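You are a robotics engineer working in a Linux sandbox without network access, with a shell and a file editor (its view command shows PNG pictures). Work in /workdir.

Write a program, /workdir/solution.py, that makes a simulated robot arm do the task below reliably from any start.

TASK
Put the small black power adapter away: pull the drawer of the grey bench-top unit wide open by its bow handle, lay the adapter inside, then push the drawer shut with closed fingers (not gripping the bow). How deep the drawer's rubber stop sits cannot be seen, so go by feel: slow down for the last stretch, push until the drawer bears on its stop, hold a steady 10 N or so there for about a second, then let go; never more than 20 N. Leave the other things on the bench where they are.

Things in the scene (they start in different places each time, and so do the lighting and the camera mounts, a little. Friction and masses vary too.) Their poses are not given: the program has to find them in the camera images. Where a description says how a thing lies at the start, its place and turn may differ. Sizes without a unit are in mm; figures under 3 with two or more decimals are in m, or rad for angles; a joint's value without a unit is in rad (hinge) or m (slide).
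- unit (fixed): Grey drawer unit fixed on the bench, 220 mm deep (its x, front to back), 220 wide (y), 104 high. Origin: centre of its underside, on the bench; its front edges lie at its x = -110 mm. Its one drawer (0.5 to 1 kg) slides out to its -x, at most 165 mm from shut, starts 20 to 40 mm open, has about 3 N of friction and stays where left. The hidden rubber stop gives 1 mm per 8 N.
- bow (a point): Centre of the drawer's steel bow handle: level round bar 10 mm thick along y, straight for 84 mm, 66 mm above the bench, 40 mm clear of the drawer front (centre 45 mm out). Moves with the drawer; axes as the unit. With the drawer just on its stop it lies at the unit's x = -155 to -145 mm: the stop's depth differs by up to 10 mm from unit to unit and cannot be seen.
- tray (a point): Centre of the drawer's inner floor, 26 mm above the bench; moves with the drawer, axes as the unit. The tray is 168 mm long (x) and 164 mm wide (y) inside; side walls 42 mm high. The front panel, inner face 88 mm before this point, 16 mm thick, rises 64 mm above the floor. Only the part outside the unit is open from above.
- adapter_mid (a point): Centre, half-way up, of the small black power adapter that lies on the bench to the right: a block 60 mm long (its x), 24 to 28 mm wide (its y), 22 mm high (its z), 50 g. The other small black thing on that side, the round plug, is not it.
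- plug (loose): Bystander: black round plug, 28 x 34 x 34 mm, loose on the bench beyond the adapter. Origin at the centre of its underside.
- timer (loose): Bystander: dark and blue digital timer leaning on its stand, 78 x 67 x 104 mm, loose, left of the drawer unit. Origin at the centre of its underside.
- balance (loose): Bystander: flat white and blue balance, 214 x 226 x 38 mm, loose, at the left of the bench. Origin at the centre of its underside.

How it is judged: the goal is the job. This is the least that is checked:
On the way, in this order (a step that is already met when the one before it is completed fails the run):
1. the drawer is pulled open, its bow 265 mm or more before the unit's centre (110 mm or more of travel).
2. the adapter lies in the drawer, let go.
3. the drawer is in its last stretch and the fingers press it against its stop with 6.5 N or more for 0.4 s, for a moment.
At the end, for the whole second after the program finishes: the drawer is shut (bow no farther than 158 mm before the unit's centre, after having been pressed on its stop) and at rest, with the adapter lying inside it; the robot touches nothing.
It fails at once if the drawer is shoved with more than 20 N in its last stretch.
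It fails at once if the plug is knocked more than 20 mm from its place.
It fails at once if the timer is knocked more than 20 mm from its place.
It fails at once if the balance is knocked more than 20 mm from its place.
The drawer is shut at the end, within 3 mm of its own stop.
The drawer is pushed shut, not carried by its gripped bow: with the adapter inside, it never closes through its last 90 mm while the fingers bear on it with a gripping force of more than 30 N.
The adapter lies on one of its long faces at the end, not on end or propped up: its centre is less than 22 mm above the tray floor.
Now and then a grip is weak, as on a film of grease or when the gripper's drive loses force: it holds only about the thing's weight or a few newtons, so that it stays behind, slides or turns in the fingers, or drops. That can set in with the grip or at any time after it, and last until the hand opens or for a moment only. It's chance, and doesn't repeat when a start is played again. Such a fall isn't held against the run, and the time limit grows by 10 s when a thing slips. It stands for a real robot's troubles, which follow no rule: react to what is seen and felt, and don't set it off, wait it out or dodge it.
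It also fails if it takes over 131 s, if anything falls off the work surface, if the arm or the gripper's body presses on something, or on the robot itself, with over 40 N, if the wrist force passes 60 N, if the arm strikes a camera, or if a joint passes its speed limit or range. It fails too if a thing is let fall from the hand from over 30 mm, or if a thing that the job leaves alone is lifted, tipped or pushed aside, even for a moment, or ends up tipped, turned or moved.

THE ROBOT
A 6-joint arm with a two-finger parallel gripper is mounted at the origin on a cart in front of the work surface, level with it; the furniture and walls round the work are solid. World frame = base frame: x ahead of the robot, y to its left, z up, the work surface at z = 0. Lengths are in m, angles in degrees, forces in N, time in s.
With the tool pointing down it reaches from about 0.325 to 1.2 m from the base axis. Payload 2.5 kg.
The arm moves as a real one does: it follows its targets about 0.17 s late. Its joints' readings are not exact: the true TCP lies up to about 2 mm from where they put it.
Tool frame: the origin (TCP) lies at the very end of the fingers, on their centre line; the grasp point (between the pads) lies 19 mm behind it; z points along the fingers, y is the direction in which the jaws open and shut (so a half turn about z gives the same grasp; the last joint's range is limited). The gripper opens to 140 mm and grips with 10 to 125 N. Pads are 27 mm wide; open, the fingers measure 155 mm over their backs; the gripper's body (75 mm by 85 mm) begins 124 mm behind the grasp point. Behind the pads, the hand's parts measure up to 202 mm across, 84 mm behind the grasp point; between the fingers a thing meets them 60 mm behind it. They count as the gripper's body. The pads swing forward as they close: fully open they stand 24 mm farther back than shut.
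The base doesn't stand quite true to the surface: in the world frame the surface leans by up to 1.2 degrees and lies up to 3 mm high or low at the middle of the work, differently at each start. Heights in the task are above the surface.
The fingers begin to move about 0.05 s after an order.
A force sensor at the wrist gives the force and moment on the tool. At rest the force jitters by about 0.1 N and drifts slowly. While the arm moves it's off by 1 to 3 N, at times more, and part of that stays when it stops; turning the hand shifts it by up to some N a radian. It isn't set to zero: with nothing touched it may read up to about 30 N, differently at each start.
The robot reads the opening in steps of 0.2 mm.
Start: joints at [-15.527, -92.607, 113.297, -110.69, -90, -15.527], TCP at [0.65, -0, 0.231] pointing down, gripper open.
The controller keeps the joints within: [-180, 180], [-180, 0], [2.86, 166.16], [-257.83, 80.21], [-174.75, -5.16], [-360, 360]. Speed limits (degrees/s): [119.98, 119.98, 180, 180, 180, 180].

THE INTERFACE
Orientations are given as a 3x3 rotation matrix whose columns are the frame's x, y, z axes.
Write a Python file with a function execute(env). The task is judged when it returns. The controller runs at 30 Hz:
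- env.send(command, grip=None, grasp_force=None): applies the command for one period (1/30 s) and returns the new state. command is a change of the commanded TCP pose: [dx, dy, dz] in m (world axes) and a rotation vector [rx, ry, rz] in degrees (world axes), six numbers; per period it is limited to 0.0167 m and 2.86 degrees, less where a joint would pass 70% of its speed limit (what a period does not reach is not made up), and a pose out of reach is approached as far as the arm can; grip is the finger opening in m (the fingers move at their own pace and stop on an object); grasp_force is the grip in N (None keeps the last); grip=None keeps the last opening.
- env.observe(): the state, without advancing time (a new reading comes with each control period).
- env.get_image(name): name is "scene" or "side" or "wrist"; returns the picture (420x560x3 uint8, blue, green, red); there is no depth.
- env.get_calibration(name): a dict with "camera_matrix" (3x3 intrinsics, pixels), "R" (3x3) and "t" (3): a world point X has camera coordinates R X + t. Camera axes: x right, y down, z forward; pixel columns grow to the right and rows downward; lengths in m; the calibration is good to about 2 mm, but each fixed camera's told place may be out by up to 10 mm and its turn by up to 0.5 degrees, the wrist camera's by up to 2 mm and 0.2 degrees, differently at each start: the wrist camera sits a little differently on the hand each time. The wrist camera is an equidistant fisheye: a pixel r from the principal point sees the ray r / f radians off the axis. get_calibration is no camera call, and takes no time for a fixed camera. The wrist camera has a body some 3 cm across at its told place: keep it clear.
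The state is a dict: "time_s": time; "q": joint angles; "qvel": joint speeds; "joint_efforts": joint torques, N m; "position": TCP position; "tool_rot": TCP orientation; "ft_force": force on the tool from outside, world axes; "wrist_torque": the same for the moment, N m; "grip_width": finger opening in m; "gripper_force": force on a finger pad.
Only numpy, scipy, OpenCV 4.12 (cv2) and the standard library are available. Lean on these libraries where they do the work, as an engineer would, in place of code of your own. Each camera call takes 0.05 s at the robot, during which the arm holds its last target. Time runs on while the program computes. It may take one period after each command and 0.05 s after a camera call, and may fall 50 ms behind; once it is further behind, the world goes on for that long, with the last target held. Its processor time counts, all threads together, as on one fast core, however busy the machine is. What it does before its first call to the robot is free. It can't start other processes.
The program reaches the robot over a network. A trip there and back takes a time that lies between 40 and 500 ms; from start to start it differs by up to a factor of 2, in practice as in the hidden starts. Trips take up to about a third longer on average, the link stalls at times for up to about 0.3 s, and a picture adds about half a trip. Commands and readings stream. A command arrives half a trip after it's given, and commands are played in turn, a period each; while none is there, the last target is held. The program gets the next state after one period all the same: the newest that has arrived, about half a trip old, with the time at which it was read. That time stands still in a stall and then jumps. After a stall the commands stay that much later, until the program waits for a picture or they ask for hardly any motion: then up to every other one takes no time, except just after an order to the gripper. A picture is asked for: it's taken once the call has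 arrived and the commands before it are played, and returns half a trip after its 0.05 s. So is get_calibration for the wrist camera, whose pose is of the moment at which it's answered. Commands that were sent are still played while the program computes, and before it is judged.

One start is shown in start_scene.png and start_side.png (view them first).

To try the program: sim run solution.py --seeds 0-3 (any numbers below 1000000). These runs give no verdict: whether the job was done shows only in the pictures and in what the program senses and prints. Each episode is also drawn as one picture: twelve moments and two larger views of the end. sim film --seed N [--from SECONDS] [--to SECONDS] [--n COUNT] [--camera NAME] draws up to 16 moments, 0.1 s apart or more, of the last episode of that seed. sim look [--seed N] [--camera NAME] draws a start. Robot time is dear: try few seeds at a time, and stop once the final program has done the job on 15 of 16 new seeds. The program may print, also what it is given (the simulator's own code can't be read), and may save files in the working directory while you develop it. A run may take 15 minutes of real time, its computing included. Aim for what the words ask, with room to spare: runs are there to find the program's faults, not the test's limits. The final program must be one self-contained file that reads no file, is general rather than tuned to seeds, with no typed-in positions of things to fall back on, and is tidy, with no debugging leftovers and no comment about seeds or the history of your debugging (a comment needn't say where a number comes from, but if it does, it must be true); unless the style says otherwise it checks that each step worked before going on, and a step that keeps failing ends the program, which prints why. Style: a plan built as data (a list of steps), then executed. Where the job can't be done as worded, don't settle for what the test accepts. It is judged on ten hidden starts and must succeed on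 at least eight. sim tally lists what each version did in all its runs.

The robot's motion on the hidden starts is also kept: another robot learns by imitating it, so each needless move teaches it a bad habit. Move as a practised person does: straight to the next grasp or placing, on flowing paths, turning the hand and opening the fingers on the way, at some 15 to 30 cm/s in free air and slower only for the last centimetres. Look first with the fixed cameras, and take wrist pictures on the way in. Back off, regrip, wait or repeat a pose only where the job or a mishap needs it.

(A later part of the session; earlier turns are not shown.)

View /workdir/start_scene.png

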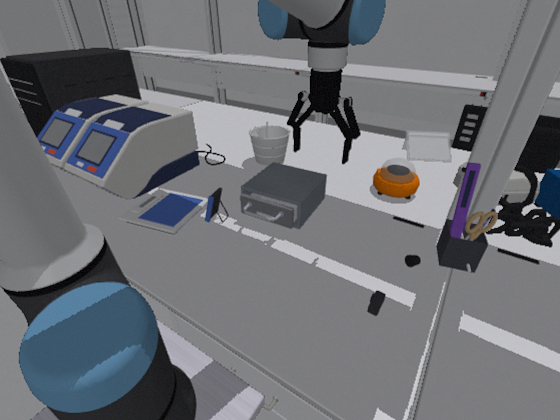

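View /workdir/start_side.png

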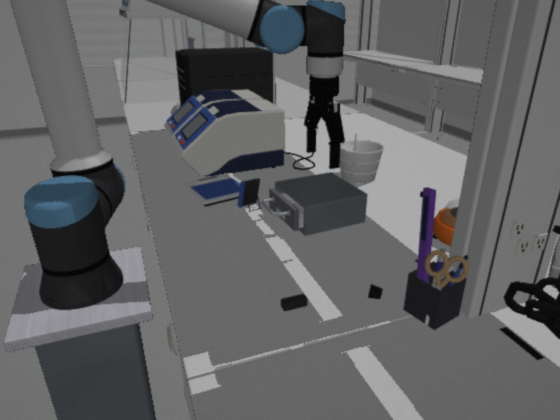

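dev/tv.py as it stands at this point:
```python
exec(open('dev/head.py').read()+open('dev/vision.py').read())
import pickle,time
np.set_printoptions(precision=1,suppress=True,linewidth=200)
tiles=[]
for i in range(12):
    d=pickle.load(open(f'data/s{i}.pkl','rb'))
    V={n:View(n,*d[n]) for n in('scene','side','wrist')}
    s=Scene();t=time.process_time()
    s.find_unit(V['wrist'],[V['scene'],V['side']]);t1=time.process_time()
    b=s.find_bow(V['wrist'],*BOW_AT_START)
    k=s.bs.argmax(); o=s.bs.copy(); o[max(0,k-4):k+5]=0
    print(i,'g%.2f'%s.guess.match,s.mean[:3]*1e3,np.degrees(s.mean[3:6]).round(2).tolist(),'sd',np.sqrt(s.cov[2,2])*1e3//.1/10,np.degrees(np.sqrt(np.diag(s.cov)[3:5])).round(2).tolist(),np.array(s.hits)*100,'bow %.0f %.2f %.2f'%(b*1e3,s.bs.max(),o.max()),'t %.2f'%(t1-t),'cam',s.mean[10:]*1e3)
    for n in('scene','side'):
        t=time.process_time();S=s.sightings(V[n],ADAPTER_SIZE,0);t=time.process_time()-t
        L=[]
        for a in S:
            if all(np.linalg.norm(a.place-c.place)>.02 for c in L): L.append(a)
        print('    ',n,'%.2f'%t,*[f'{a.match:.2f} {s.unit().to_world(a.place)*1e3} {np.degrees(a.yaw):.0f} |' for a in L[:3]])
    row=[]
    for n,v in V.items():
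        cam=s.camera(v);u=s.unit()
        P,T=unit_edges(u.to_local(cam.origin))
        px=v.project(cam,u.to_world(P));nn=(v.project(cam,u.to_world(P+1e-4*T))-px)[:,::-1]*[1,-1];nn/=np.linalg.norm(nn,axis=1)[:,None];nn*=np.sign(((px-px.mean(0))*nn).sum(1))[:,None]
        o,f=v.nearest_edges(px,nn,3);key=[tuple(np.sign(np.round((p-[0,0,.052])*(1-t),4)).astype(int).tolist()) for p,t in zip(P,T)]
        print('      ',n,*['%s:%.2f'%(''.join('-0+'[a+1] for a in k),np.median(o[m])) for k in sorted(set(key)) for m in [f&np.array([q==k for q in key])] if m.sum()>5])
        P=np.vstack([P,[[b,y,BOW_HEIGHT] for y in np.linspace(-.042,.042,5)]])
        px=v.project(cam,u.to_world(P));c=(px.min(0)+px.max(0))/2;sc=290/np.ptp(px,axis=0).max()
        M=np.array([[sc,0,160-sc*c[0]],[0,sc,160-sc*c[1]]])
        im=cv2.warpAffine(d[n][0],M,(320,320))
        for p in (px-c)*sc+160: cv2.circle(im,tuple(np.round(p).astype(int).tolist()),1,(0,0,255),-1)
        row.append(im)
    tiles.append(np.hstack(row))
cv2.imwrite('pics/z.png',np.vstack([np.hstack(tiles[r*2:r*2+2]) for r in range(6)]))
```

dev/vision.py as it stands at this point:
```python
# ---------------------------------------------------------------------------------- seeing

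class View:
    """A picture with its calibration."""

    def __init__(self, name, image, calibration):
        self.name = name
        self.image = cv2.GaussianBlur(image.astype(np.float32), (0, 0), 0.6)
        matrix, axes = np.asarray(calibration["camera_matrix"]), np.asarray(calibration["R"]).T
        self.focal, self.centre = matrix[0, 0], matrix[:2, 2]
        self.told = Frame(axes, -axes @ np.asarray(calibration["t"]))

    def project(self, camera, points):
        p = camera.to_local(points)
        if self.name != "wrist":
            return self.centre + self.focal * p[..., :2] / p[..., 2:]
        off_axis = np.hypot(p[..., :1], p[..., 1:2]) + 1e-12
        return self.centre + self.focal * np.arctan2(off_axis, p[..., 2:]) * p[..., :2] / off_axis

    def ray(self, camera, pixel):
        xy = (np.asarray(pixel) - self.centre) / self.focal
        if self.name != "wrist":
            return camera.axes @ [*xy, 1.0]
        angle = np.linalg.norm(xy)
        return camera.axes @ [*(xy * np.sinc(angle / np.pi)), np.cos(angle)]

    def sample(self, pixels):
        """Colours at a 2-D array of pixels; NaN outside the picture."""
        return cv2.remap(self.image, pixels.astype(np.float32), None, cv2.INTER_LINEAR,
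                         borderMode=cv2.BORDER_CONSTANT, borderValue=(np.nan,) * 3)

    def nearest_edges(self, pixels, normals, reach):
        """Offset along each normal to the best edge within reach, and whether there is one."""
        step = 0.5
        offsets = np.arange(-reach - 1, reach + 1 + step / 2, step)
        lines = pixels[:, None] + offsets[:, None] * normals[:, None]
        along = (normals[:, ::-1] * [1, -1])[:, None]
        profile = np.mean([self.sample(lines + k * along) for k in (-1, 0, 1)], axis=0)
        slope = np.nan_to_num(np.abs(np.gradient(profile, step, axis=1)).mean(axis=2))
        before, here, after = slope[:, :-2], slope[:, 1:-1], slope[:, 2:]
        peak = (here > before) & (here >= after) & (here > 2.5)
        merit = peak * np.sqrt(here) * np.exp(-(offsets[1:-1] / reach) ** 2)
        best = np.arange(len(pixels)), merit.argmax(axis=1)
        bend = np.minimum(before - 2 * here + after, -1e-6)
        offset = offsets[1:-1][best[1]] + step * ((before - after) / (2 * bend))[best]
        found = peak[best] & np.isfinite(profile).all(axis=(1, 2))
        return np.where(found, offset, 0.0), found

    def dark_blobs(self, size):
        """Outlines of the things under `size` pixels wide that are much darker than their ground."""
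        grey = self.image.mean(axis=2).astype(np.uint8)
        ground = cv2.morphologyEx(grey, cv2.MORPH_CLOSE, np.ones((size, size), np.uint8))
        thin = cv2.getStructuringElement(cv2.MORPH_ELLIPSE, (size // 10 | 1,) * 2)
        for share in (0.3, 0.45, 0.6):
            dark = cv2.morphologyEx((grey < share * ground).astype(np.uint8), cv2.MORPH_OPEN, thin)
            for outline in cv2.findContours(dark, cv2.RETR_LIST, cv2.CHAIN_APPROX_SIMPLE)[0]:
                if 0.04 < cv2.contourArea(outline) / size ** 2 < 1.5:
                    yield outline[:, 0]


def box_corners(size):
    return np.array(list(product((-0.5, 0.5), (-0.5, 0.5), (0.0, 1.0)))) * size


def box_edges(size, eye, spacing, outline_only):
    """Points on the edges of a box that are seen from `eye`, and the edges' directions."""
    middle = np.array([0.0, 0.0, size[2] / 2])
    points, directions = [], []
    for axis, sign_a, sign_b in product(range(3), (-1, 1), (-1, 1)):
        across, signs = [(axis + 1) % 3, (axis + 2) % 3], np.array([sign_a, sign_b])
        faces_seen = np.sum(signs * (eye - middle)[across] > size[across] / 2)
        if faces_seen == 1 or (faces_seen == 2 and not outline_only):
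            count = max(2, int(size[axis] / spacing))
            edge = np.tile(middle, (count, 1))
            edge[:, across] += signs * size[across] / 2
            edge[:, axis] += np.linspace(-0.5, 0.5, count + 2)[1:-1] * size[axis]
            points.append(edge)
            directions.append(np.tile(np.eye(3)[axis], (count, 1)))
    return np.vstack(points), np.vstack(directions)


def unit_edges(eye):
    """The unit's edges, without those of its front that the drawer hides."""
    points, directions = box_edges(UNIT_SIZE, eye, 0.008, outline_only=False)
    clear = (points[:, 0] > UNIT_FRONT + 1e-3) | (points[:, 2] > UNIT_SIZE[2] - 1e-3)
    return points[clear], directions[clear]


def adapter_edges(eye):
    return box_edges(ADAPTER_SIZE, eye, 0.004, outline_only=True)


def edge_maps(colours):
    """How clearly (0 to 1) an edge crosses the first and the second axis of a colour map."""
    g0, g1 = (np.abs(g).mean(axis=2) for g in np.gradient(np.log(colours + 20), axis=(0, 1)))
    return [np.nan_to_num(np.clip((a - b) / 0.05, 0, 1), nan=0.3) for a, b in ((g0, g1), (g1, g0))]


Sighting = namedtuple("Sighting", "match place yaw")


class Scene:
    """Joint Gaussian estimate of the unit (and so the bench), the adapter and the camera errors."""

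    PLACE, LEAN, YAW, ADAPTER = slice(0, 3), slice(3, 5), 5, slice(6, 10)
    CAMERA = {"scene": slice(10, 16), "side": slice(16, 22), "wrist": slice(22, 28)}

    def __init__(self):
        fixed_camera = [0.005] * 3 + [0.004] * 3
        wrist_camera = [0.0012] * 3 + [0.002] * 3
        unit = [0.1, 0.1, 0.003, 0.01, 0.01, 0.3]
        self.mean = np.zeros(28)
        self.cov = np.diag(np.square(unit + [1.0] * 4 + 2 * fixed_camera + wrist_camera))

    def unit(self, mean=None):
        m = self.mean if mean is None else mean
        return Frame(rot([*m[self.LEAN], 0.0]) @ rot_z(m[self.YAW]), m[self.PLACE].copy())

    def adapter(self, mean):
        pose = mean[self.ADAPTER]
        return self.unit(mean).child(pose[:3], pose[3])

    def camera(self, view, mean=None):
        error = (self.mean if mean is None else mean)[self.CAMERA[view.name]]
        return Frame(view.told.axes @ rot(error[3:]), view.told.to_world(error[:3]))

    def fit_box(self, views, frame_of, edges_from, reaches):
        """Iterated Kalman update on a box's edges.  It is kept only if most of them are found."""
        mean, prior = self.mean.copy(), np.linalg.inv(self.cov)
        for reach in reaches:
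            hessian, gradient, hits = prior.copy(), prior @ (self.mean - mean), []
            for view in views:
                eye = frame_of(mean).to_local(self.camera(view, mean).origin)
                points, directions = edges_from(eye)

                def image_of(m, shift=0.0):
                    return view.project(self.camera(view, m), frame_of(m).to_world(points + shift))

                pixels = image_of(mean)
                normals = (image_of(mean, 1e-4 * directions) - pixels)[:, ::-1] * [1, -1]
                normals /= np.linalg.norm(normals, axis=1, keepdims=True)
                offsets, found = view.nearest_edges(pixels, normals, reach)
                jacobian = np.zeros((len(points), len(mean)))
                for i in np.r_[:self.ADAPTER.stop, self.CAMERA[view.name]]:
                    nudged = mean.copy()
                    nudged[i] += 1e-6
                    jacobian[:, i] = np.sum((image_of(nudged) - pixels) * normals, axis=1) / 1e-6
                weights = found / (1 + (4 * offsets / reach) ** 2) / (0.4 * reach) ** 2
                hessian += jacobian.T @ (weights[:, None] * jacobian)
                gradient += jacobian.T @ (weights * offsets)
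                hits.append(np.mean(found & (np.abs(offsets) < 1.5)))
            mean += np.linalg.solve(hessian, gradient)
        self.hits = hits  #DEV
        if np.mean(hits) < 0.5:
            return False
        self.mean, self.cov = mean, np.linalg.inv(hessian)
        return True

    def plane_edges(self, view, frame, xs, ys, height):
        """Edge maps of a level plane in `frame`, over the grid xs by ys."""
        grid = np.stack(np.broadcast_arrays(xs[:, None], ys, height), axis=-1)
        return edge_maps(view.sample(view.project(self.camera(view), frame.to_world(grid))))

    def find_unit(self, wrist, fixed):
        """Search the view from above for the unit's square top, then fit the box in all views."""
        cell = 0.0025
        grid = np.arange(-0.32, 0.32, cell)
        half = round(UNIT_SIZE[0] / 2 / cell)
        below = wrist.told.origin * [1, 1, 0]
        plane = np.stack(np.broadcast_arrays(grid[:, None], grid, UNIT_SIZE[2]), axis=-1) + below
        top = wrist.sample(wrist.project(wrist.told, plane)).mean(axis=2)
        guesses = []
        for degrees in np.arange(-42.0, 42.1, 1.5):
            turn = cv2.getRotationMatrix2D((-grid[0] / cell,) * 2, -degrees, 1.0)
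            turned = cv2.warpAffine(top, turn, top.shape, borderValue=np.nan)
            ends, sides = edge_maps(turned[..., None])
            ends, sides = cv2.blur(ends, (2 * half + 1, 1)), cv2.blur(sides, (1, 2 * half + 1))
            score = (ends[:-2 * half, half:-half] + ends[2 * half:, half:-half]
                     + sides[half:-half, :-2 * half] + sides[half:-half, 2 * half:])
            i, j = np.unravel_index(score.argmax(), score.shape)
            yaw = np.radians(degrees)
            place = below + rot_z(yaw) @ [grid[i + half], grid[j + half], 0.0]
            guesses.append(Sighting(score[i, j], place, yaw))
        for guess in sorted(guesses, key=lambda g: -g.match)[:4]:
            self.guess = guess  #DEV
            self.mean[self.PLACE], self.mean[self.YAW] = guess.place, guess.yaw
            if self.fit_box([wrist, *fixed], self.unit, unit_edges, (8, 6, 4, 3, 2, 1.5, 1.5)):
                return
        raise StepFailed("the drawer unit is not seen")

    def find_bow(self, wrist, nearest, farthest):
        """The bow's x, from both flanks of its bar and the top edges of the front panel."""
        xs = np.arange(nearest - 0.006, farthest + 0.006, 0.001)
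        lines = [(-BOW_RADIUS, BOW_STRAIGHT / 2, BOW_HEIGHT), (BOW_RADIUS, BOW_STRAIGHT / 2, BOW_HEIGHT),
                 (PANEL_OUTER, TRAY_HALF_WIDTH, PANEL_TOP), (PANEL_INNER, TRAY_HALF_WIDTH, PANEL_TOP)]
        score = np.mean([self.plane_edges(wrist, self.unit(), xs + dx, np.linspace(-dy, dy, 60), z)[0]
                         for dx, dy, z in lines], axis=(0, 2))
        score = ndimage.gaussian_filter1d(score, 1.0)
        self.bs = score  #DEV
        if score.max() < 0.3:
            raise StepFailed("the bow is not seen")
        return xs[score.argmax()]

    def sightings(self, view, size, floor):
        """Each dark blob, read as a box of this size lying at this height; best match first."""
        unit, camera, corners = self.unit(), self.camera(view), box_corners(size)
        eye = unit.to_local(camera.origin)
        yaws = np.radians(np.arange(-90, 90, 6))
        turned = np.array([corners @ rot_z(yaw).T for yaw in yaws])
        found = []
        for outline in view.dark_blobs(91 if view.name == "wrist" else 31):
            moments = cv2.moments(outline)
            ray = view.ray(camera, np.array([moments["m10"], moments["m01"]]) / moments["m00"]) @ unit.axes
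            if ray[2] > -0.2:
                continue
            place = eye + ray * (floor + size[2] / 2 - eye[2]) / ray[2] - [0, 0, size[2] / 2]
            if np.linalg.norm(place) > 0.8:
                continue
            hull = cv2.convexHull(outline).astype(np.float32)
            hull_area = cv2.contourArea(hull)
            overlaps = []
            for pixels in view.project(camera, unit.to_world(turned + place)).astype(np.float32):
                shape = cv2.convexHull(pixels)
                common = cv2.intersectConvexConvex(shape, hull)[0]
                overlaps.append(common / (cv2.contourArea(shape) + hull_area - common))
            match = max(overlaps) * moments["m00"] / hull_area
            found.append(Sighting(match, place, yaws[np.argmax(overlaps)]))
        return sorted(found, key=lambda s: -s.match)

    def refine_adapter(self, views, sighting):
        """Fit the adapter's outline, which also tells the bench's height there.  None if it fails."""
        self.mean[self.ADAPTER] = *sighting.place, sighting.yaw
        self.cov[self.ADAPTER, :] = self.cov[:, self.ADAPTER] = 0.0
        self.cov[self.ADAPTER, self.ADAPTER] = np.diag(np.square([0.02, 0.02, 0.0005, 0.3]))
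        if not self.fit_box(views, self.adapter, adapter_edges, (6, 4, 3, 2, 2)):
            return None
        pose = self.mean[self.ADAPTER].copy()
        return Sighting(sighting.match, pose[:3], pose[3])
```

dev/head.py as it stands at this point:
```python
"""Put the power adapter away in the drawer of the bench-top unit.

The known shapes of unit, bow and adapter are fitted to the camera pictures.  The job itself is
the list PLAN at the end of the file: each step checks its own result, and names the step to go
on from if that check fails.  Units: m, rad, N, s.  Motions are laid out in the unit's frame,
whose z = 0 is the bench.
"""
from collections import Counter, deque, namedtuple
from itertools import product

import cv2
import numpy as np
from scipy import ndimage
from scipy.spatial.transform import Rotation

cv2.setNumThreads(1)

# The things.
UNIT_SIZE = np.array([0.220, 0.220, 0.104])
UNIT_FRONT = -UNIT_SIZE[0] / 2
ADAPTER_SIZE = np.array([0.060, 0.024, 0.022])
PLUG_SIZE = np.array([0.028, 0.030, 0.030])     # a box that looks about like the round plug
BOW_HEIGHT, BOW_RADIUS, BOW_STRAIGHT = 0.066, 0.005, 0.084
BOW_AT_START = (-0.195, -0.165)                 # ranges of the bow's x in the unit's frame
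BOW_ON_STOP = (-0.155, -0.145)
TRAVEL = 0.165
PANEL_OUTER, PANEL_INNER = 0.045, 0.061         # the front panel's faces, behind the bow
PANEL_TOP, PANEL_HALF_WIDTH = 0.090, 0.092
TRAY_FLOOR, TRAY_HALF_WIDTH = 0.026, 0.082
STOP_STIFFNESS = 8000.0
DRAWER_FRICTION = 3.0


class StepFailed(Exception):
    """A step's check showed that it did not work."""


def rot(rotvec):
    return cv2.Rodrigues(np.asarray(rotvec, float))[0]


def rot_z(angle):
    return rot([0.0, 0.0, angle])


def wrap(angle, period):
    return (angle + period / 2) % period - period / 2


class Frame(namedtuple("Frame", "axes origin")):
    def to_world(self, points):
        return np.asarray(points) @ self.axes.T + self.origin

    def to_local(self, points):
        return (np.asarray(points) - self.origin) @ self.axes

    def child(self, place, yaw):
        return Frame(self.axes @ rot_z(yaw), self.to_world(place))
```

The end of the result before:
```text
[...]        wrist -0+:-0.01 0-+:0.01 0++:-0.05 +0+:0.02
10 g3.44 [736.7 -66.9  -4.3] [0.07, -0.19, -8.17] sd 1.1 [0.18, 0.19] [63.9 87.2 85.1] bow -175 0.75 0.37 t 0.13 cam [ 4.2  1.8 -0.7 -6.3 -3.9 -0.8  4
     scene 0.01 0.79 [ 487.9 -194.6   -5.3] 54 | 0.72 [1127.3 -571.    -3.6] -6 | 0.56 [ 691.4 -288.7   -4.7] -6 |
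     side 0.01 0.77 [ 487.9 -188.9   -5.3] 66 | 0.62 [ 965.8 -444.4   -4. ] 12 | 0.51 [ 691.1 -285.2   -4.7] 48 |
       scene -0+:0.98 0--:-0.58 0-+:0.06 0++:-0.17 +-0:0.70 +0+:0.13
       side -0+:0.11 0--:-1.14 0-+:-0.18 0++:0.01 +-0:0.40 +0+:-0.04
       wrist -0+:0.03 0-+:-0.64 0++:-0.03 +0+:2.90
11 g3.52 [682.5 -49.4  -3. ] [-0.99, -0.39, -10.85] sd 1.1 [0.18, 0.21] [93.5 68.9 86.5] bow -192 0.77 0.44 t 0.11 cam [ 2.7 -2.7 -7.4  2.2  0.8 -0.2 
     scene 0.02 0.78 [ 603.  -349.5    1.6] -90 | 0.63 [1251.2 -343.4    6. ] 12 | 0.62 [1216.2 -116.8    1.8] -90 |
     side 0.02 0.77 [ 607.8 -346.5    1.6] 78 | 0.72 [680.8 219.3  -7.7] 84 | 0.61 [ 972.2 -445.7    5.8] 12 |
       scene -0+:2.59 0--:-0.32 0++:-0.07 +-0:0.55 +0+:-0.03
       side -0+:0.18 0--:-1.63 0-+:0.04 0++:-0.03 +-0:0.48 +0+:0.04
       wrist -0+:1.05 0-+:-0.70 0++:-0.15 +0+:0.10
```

```bash
cd /workdir; python3 - <<'E'
s=open('dev/vision.py').read()
s=s.replace('''            if self.fit_box([wrist, *fixed], self.unit, unit_edges, (8, 6, 4, 3, 2, 1.5, 1.5)):
''','''            if self.fit_box([wrist], self.unit, unit_edges, (3, 3, 2, 2, 1.5, 1.5)):
                self.w=self.mean[:6].copy()  #DEV
                self.fit_box(fixed, self.unit, unit_edges, (8, 6, 4, 3, 2, 2))
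''')
open('dev/vision.py','w').write(s)
t=open('dev/tv.py').read()
t=t.replace("'sd',","'W',(s.w[2]*1e3).round(1),np.degrees(s.w[3:6]).round(2).tolist(),'sd',")
t=t.replace("tiles=[]","""tiles=[]
import sys
if len(sys.argv)>1:
    ue=unit_edges
    def unit_edges(e):
        p,d=ue(e);p[:,2]=np.maximum(p[:,2],float(sys.argv[1]));return p,d""")
open('dev/tv.py','w').write(t)
E
for z in 0 0.004; do OMP_NUM_THREADS=1 python3 dev/tv.py $z| grep -v '|' |cut -c1-130; done
```

```text
0 g3.35 [737.7  -0.9  -0. ] [-0.79, 0.02, -11.02] W -0.1 [-0.73, 0.21, -10.87] sd 1.1 [0.24, 0.21] [72.3 78.4] bow -176 0.71 0.35 
       scene -0+:1.23 0--:-0.15 0++:-0.05 +-0:1.51 +0+:0.46
       side -0+:0.33 0--:-0.32 0++:-0.09 +-0:1.16 +0+:-0.07
       wrist -0+:0.22 0-+:-0.07 0++:-0.09 +0+:1.26
1 g3.14 [764.3  38.5  -5.3] [0.2, -0.16, 10.24] W -4.6 [-0.26, 0.54, 10.39] sd 1.1 [0.24, 0.19] [92.6 80.4] bow -183 0.76 0.45 t 0
       scene -0+:0.68 0--:-0.31 0-+:0.46 0++:-0.12 +-0:0.08 +0+:0.36
       side -0+:0.76 0--:-1.05 0-+:0.22 0++:-0.30 +-0:1.47 +0+:0.08
       wrist -0+:0.15 0-+:0.09 0++:0.08
2 g3.16 [745.4 124.9  -2.9] [0.74, -0.65, -9.44] W -3.1 [0.91, -0.3, -9.36] sd 1.1 [0.13, 0.2] [73.  97.3] bow -176 0.47 0.31 t 0.
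       scene -0+:1.46 0--:-0.58 0++:-0.14 +-0:0.71 +0+:0.06
       side -0+:0.29 0--:-1.33 0-+:0.01 0++:-0.25 +-0:0.69 +0+:0.00
       wrist -0+:-0.28 0--:0.08 0-+:0.13 0++:0.17 +-0:-0.06 +0+:-0.77
3 g3.81 [733.1  83.1  -1.4] [0.51, -0.98, 2.0] W -1.1 [0.75, -0.73, 2.04] sd 1.1 [0.19, 0.19] [72.3 55.4] bow -189 0.69 0.44 t 0.1
       scene -0+:0.30 0--:-0.64 0++:-0.15 +-0:0.22 +0+:0.07
       side -0+:0.04 0--:-1.66 0++:-0.31 +-0:-0.04 +0+:0.01
       wrist -0+:-0.09 0-+:0.14 0++:0.17 +0+:-0.10
4 g2.79 [792.8  -0.3  -2.9] [-0.3, 0.23, -9.41] W -3.0 [0.01, 0.44, -9.38] sd 1.1 [0.21, 0.2] [92.6 89.2] bow -188 0.82 0.41 t 0.1
       scene -0+:2.08 0--:-0.55 0-+:0.20 0++:0.04 +-0:0.40 +0+:-0.06
       side -0+:0.64 0--:-0.63 0-+:0.44 0++:-0.27 +-0:1.17 +0+:0.12
       wrist -0+:-0.01 0-+:0.03 0++:-0.01
5 g3.66 [727.3  73.9  -3. ] [0.73, 0.07, -4.92] W -2.8 [0.42, -0.01, -4.93] sd 1.1 [0.17, 0.18] [98.6 91.2] bow -175 0.77 0.33 t 0
       scene -0+:-0.02 0--:-0.75 0-+:0.26 0++:-0.08 +-0:0.13 +0+:-0.03
       side -0+:0.11 0--:-0.93 0-+:0.58 0++:0.03 +-0:0.16 +0+:-0.11
       wrist -0+:0.06 0-+:-0.06 0++:-0.06 +0+:0.06
6 g3.85 [722.6 134.3  -1.3] [0.48, 0.09, -2.8] W -1.5 [0.55, 0.56, -2.71] sd 1.1 [0.13, 0.19] [99.3 66.2] bow -181 0.59 0.37 t 0.1
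       scene -0+:1.42 0--:-0.91 0-+:0.06 0++:-0.13 +-0:0.44 +0+:0.08
       side -0+:0.89 0--:-1.84 0++:-0.19 +-0:0.20 +0+:0.08
       wrist -0+:-0.14 0--:0.07 0-+:0.12 0++:0.07 +-0:-0.15 +0+:-0.04
7 g3.36 [662.2  59.2  -0.7] [0.79, -0.87, -6.2] W -0.7 [0.85, -0.77, -6.12] sd 1.1 [0.19, 0.19] [75.  82.4] bow -190 0.74 0.38 t 0
       scene -0+:2.17 0--:-0.46 0-+:0.27 0++:-0.10 +-0:0.44 +0+:-0.02
       side -0+:0.80 0--:-1.28 0-+:0.11 0++:-0.16 +-0:0.38 +0+:0.02
       wrist -0+:-0.29 0-+:0.04 0++:0.13 +0+:-0.05
8 g3.36 [672.5 119.   -3.6] [-0.01, 0.24, 6.62] W -3.3 [0.05, 0.42, 6.68] sd 1.1 [0.13, 0.18] [88.5 90.5] bow -170 0.45 0.33 t 0.1
       scene -0+:-0.52 0--:-0.29 0-+:0.07 0++:-0.34 +-0:0.57 +0+:0.47
       side -0+:0.01 0--:-0.55 0-+:0.10 0++:-0.38 +-0:0.80 +0+:-0.10
       wrist -0+:0.05 0--:-0.03 0-+:0.08 0++:-0.02 +-0:-0.16 +0+:0.02
9 g3.49 [689.  -60.5  -3.2] [0.13, 0.01, 6.38] W -3.3 [-0.12, 0.32, 6.49] sd 1.1 [0.2, 0.18] [99.3 66.2] bow -170 0.50 0.34 t 0.12
       scene -0+:1.12 0--:-0.06 0-+:0.90 0++:0.00 +-0:0.12 +0+:0.10
       side -0+:0.60 0--:-2.06 0-+:0.23 0++:-0.04 +-0:0.17 +0+:0.03
       wrist -0+:-0.03 0-+:0.02 0++:-0.00 +0+:0.02
10 g3.44 [736.  -66.8  -5.1] [0.12, 0.43, -7.94] W -5.6 [0.26, 0.56, -7.82] sd 1.1 [0.2, 0.19] [89.2 87.2] bow -175 0.78 0.37 t 0.
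       scene -0+:-0.61 0--:-0.60 0-+:0.11 0++:-0.05 +-0:0.59 +0+:0.09
       side -0+:0.49 0--:-1.10 0-+:-0.15 0++:-0.06 +-0:0.34 +0+:0.02
       wrist -0+:0.00 0-+:-0.08 0++:-0.04 +0+:3.43
11 g3.52 [682.1 -48.8  -2.5] [-0.18, 0.18, -10.59] W -2.5 [0.81, 0.23, -10.59] sd 1.1 [0.19, 0.2] [74.3 85.1] bow -190 0.79 0.47 t
       scene -0+:-0.10 0--:-0.36 0++:-0.12 +-0:0.28 +0+:-0.13
       side -0+:0.66 0--:-1.63 0-+:-0.11 0++:-0.43 +-0:0.49 +0+:0.17
       wrist -0+:0.54 0-+:-0.51 0++:-0.14 +0+:0.12
0 g3.35 [737.4  -0.7  -0.1] [-0.27, -0.06, -11.03] W -0.1 [-0.73, 0.21, -10.87] sd 1.1 [0.23, 0.2] [78.4 79.7] bow -176 0.71 0.35 
       scene -0+:1.11 0--:-0.11 0++:0.03 +-0:0.76 +0+:0.28
       side -0+:0.29 0--:-0.07 0++:0.06 +-0:0.53 +0+:-0.02
       wrist -0+:0.20 0-+:-0.09 0++:-0.12 +0+:1.48
1 g3.14 [764.   38.1  -5.1] [0.07, -0.06, 10.23] W -4.6 [-0.26, 0.54, 10.39] sd 1.1 [0.23, 0.19] [92.6 83.8] bow -183 0.77 0.45 t 
       scene -0+:0.75 0--:-0.21 0-+:0.44 0++:-0.10 +-0:0.02 +0+:0.39
       side -0+:0.99 0--:-0.34 0-+:-0.11 0++:-0.10 +-0:0.87 +0+:0.05
       wrist -0+:0.06 0-+:0.08 0++:0.06
2 g3.16 [745.2 124.6  -2.6] [0.68, -0.55, -9.42] W -2.9 [0.83, -0.21, -9.32] sd 1.1 [0.13, 0.19] [73.  98.6] bow -176 0.48 0.31 t 
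       scene -0+:1.46 0--:-0.17 0++:-0.04 +-0:0.39 +0+:0.05
       side -0+:0.31 0--:-0.28 0-+:-0.00 0++:-0.18 +-0:0.57 +0+:0.01
       wrist -0+:-0.20 0--:0.11 0-+:0.12 0++:0.15 +-0:-0.26 +0+:-1.02
3 g3.81 [733.   82.9  -1.3] [0.44, -0.96, 2.01] W -1.1 [0.75, -0.73, 2.04] sd 1.1 [0.18, 0.19] [72.3 70.3] bow -189 0.69 0.44 t 0.
       scene -0+:0.28 0--:-0.24 0++:-0.12 +-0:0.08 +0+:0.06
       side -0+:0.07 0--:-0.44 0++:-0.37 +-0:0.08 +0+:-0.03
       wrist -0+:-0.08 0-+:0.14 0++:0.17 +0+:-0.12
4 g2.79 [792.3  -0.7  -2.8] [-0.23, 0.29, -9.42] W -3.0 [0.01, 0.44, -9.38] sd 1.1 [0.21, 0.2] [93.9 88.5] bow -187 0.83 0.41 t 0.
       scene -0+:2.11 0--:-0.14 0-+:0.04 0++:0.05 +-0:0.16 +0+:-0.08
       side -0+:0.54 0--:-0.14 0-+:-0.15 0++:-0.06 +-0:0.50 +0+:0.11
       wrist -0+:-0.02 0-+:0.02 0++:-0.03
5 g3.66 [727.2  73.9  -3.1] [0.82, 0.06, -4.87] W -2.8 [0.42, -0.01, -4.93] sd 1.1 [0.16, 0.17] [98.  91.2] bow -175 0.77 0.33 t 0
       scene -0+:-0.05 0--:-0.32 0-+:0.11 0++:-0.09 +-0:0.01 +0+:-0.04
       side -0+:-0.01 0--:-0.12 0-+:0.22 0++:0.18 +-0:-0.06 +0+:-0.05
       wrist -0+:0.05 0-+:-0.06 0++:-0.07 +0+:0.06
6 g3.85 [722.4 134.1  -1.1] [0.36, 0.14, -2.79] W -1.4 [0.45, 0.56, -2.69] sd 1.1 [0.13, 0.19] [99.3 81.8] bow -181 0.59 0.37 t 0.
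       scene -0+:1.49 0--:-0.31 0-+:0.07 0++:-0.09 +-0:0.35 +0+:0.04
       side -0+:0.96 0--:-0.47 0++:-0.27 +-0:0.32 +0+:0.05
       wrist -0+:-0.20 0--:0.15 0-+:0.08 0++:0.10 +-0:-0.25 +0+:-0.04
7 g3.36 [661.8  58.9  -0.6] [0.8, -0.85, -6.2] W -0.7 [0.85, -0.77, -6.12] sd 1.1 [0.19, 0.18] [74.3 86.5] bow -190 0.74 0.38 t 0.
       scene -0+:2.00 0--:-0.10 0-+:0.02 0++:-0.04 +-0:0.16 +0+:-0.03
       side -0+:0.59 0--:-0.39 0-+:-0.11 0++:-0.12 +-0:0.18 +0+:0.04
       wrist -0+:-0.29 0-+:-0.00 0++:0.12 +0+:-0.07
8 g3.36 [672.3 118.4  -3.4] [-0.1, 0.19, 6.65] W -3.2 [-0.03, 0.4, 6.69] sd 1.1 [0.13, 0.18] [89.9 89.9] bow -170 0.45 0.33 t 0.11
       scene -0+:-0.69 0--:-0.14 0-+:-0.09 0++:-0.27 +-0:0.37 +0+:0.51
       side -0+:-0.10 0--:0.06 0-+:-0.30 0++:-0.10 +-0:0.15 +0+:-0.16
       wrist -0+:-0.04 0--:0.02 0-+:0.05 0++:0.02 +-0:-0.27 +0+:0.01
9 g3.49 [688.9 -60.5  -3.2] [0.02, 0.07, 6.38] W -3.3 [-0.12, 0.32, 6.49] sd 1.1 [0.2, 0.18] [99.3 85.1] bow -170 0.50 0.33 t 0.11
       scene -0+:1.19 0--:-0.04 0-+:0.86 0++:0.01 +-0:0.07 +0+:0.13
       side -0+:0.91 0--:-0.53 0-+:0.55 0++:-0.08 +-0:0.41 +0+:-0.03
       wrist -0+:-0.02 0-+:0.02 0++:-0.01 +0+:0.03
10 g3.44 [735.9 -66.8  -5.1] [0.09, 0.37, -7.95] W -5.6 [0.26, 0.56, -7.82] sd 1.1 [0.2, 0.19] [89.9 93.2] bow -175 0.78 0.37 t 0.
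       scene -0+:-0.85 0--:-0.22 0-+:0.01 0++:-0.05 +-0:0.49 +0+:0.14
       side -0+:0.45 0--:-0.22 0-+:-0.06 0++:-0.05 +-0:0.37 +0+:0.00
       wrist -0+:0.02 0-+:-0.07 0++:-0.05 +0+:3.43
11 g3.52 [681.9 -48.9  -2.4] [-0.17, 0.18, -10.56] W -2.5 [0.81, 0.23, -10.59] sd 1.1 [0.19, 0.2] [73.6 95.9] bow -190 0.79 0.47 t
       scene -0+:-0.17 0--:-0.12 0++:-0.05 +-0:0.06 +0+:-0.08
       side -0+:0.62 0--:-0.41 0-+:-0.14 0++:-0.39 +-0:0.48 +0+:0.20
       wrist -0+:0.53 0-+:-0.50 0++:-0.12 +0+:0.10
```

```bash
cd /workdir; python3 - <<'E'
s=open('dev/vision.py').read()
a=s.index('def unit_edges');b=s.index('def adapter_edges')
s=s[:a]+'''def unit_edges(eye):
    """The edges of the unit's shell.  Of its front, only the top corners stand clear of the drawer."""
    feet = np.array([0.0, 0.0, UNIT_FEET])
    points, directions = box_edges(UNIT_SIZE - feet, eye - feet, 0.008, outline_only=False)
    clear = points[:, 0] > UNIT_FRONT + 1e-3
    corners = [[UNIT_FRONT, side * (UNIT_SIZE[1] / 2 - inset), UNIT_SIZE[2]]
               for side in (-1, 1) for inset in np.linspace(0.003, 0.013, 5)]
    return (np.vstack([points[clear] + feet, corners]),
            np.vstack([directions[clear], [[0.0, 1.0, 0.0]] * len(corners)]))


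'''+s[b:]
s=s.replace("(3, 3, 2, 2, 1.5, 1.5)","(6, 5, 4, 3, 2, 1.5, 1.5)")
open('dev/vision.py','w').write(s)
s=open('dev/head.py').read()
s=s.replace("ADAPTER_SIZE =","UNIT_FEET = 0.005                               # gap between the bench and the unit's shell\nADAPTER_SIZE =")
open('dev/head.py','w').write(s)
E
OMP_NUM_THREADS=1 python3 dev/tv.py | grep -v '|' |cut -c1-130
```

```text
0 g3.35 [739.6  -0.1  -0.7] [0.67, 0.21, -10.97] W -0.8 [0.68, 0.03, -10.9] sd 1.1 [0.23, 0.21] [73.1 79.2] bow -178 0.74 0.32 t 0
       scene -0+:2.74 0--:-0.01 0++:0.05 +-0:0.27 +0+:-0.02
       side -0+:0.63 0--:-0.13 0++:-0.05 +-0:0.14 +0+:0.00
       wrist -0+:-0.18 0-+:0.01 0++:0.01 +0+:-0.08
1 g3.14 [763.5  38.   -5. ] [-0.15, 0.83, 10.44] W -4.8 [-0.19, 0.69, 10.47] sd 1.1 [0.22, 0.2] [89.2 83.1] bow -183 0.81 0.42 t 0
       scene -0+:-0.77 0--:-0.16 0-+:0.45 0++:-0.05 +-0:-0.01 +0+:0.01
       side -0+:2.36 0--:-0.02 0-+:-0.18 0++:-0.05 +-0:0.14 +0+:-0.08
       wrist -0+:-0.06 0-+:0.01 0++:0.01
2 g3.16 [743.7 124.9  -2. ] [0.7, -0.25, -9.38] W -2.3 [0.73, -0.25, -9.36] sd 1.1 [0.13, 0.19] [ 71.5 100. ] bow -174 0.49 0.29 t
       scene -0+:2.33 0--:-0.06 0++:-0.00 +-0:0.08 +0+:-0.05
       side -0+:0.39 0--:-0.04 0-+:-0.08 0++:-0.08 +-0:0.25 +0+:-0.10
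       wrist -0+:-0.06 0--:-0.01 0-+:0.05 0++:-0.00 +-0:0.00 +0+:-0.05
3 g3.81 [732.7  82.9  -1. ] [0.4, -0.87, 2.03] W -0.9 [0.66, -0.74, 2.04] sd 1.1 [0.18, 0.21] [72.3 70. ] bow -189 0.69 0.44 t 0.1
       scene -0+:0.34 0--:-0.16 0++:-0.10 +-0:0.03 +0+:0.06
       side -0+:1.14 0--:-0.18 0++:-0.29 +-0:-0.02 +0+:-0.01
       wrist -0+:-0.23 0-+:0.08 0++:0.10 +0+:-0.08
4 g2.79 [791.8  -0.3  -3. ] [-0.07, 0.58, -9.41] W -3.0 [-0.03, 0.47, -9.39] sd 1.1 [0.21, 0.2] [98.5 86.9] bow -187 0.88 0.42 t 0
       scene -0+:-0.01 0--:-0.06 0-+:0.01 0++:0.02 +-0:0.04 +0+:-0.06
       side -0+:1.23 0--:0.06 0-+:-0.57 0++:0.03 +-0:0.13 +0+:0.00
       wrist -0+:0.01 0-+:-0.01 0++:-0.02
5 g3.66 [727.5  73.7  -3.6] [0.96, 0.0, -4.84] W -3.6 [0.81, -0.08, -4.92] sd 1.1 [0.17, 0.19] [98.5 89.2] bow -176 0.76 0.32 t 0.
       scene -0+:-0.18 0--:-0.19 0-+:0.07 0++:-0.11 +-0:0.02 +0+:-0.05
       side -0+:0.50 0--:0.02 0-+:0.09 0++:0.08 +-0:-0.04 +0+:0.00
       wrist -0+:-0.21 0-+:0.05 0++:0.03 +0+:-0.02
6 g3.85 [721.6 134.   -0.4] [0.28, 0.6, -2.75] W -0.7 [0.34, 0.69, -2.73] sd 1.1 [0.13, 0.19] [98.5 76.2] bow -179 0.61 0.36 t 0.1
       scene -0+:0.05 0--:-0.16 0-+:0.06 0++:-0.05 +-0:0.08 +0+:-0.04
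       side -0+:1.46 0--:-0.20 0++:-0.14 +-0:0.07 +0+:0.00
       wrist -0+:0.01 0--:0.00 0-+:0.11 0++:0.00 +-0:-0.26 +0+:0.02
7 g3.36 [661.2  59.   -0.3] [0.88, -0.39, -6.12] W -0.3 [0.79, -0.41, -6.09] sd 1.1 [0.19, 0.21] [83.1 86.2] bow -188 0.78 0.38 t 
       scene -0+:-0.08 0--:0.00 0-+:0.05 0++:-0.00 +-0:0.01 +0+:-0.08
       side -0+:0.87 0--:-0.15 0-+:-0.03 0++:-0.06 +-0:0.05 +0+:0.03
       wrist -0+:-0.48 0-+:0.01 0++:0.05 +0+:0.00
8 g3.36 [672.  117.9  -3.1] [-0.18, 0.36, 6.7] W -3.0 [-0.06, 0.44, 6.7] sd 1.1 [0.13, 0.18] [90.  87.7] bow -169 0.47 0.35 t 0.12
       scene -0+:0.10 0--:-0.08 0-+:-0.10 0++:-0.20 +-0:0.06 +0+:0.04
       side -0+:0.01 0--:0.11 0-+:-0.35 0++:-0.05 +-0:0.12 +0+:-0.07
       wrist -0+:-0.15 0--:-0.01 0-+:0.04 0++:-0.02 +-0:-0.29 +0+:-0.01
9 g3.49 [688.5 -60.8  -3.3] [-0.19, 0.41, 6.4] W -3.4 [-0.24, 0.28, 6.49] sd 1.1 [0.19, 0.19] [98.5 78.5] bow -169 0.51 0.31 t 0.1
       scene -0+:0.09 0--:-0.03 0-+:0.79 0++:0.05 +-0:0.08 +0+:-0.00
       side -0+:1.53 0--:-0.19 0-+:0.57 0++:-0.04 +-0:0.15 +0+:-0.02
       wrist -0+:-0.15 0-+:0.03 0++:0.03 +0+:-0.01
10 g3.44 [739.9 -67.   -5.3] [0.27, 0.78, -7.91] W -5.9 [0.28, 0.67, -7.86] sd 1.1 [0.19, 0.18] [86.9 97.7] bow -179 0.79 0.37 t 0
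       scene -0+:0.26 0--:-0.07 0-+:-0.07 0++:0.03 +-0:0.20 +0+:0.02
       side -0+:-0.38 0--:0.18 0-+:-0.16 0++:0.01 +-0:0.02 +0+:-0.03
       wrist -0+:-0.10 0-+:0.02 0++:0.04 +0+:-0.11
11 g3.52 [682.5 -49.   -4.1] [-0.76, -0.28, -10.75] W -4.3 [-0.39, -0.26, -10.76] sd 1.1 [0.18, 0.21] [ 74.6 100. ] bow -193 0.77 
       scene -0+:2.52 0--:-0.09 0++:-0.01 +-0:0.11 +0+:-0.01
       side -0+:0.62 0--:-0.01 0-+:-0.07 0++:-0.05 +-0:0.29 +0+:-0.00
       wrist -0+:-0.07 0-+:-0.02 0++:-0.02 +0+:-0.03
```

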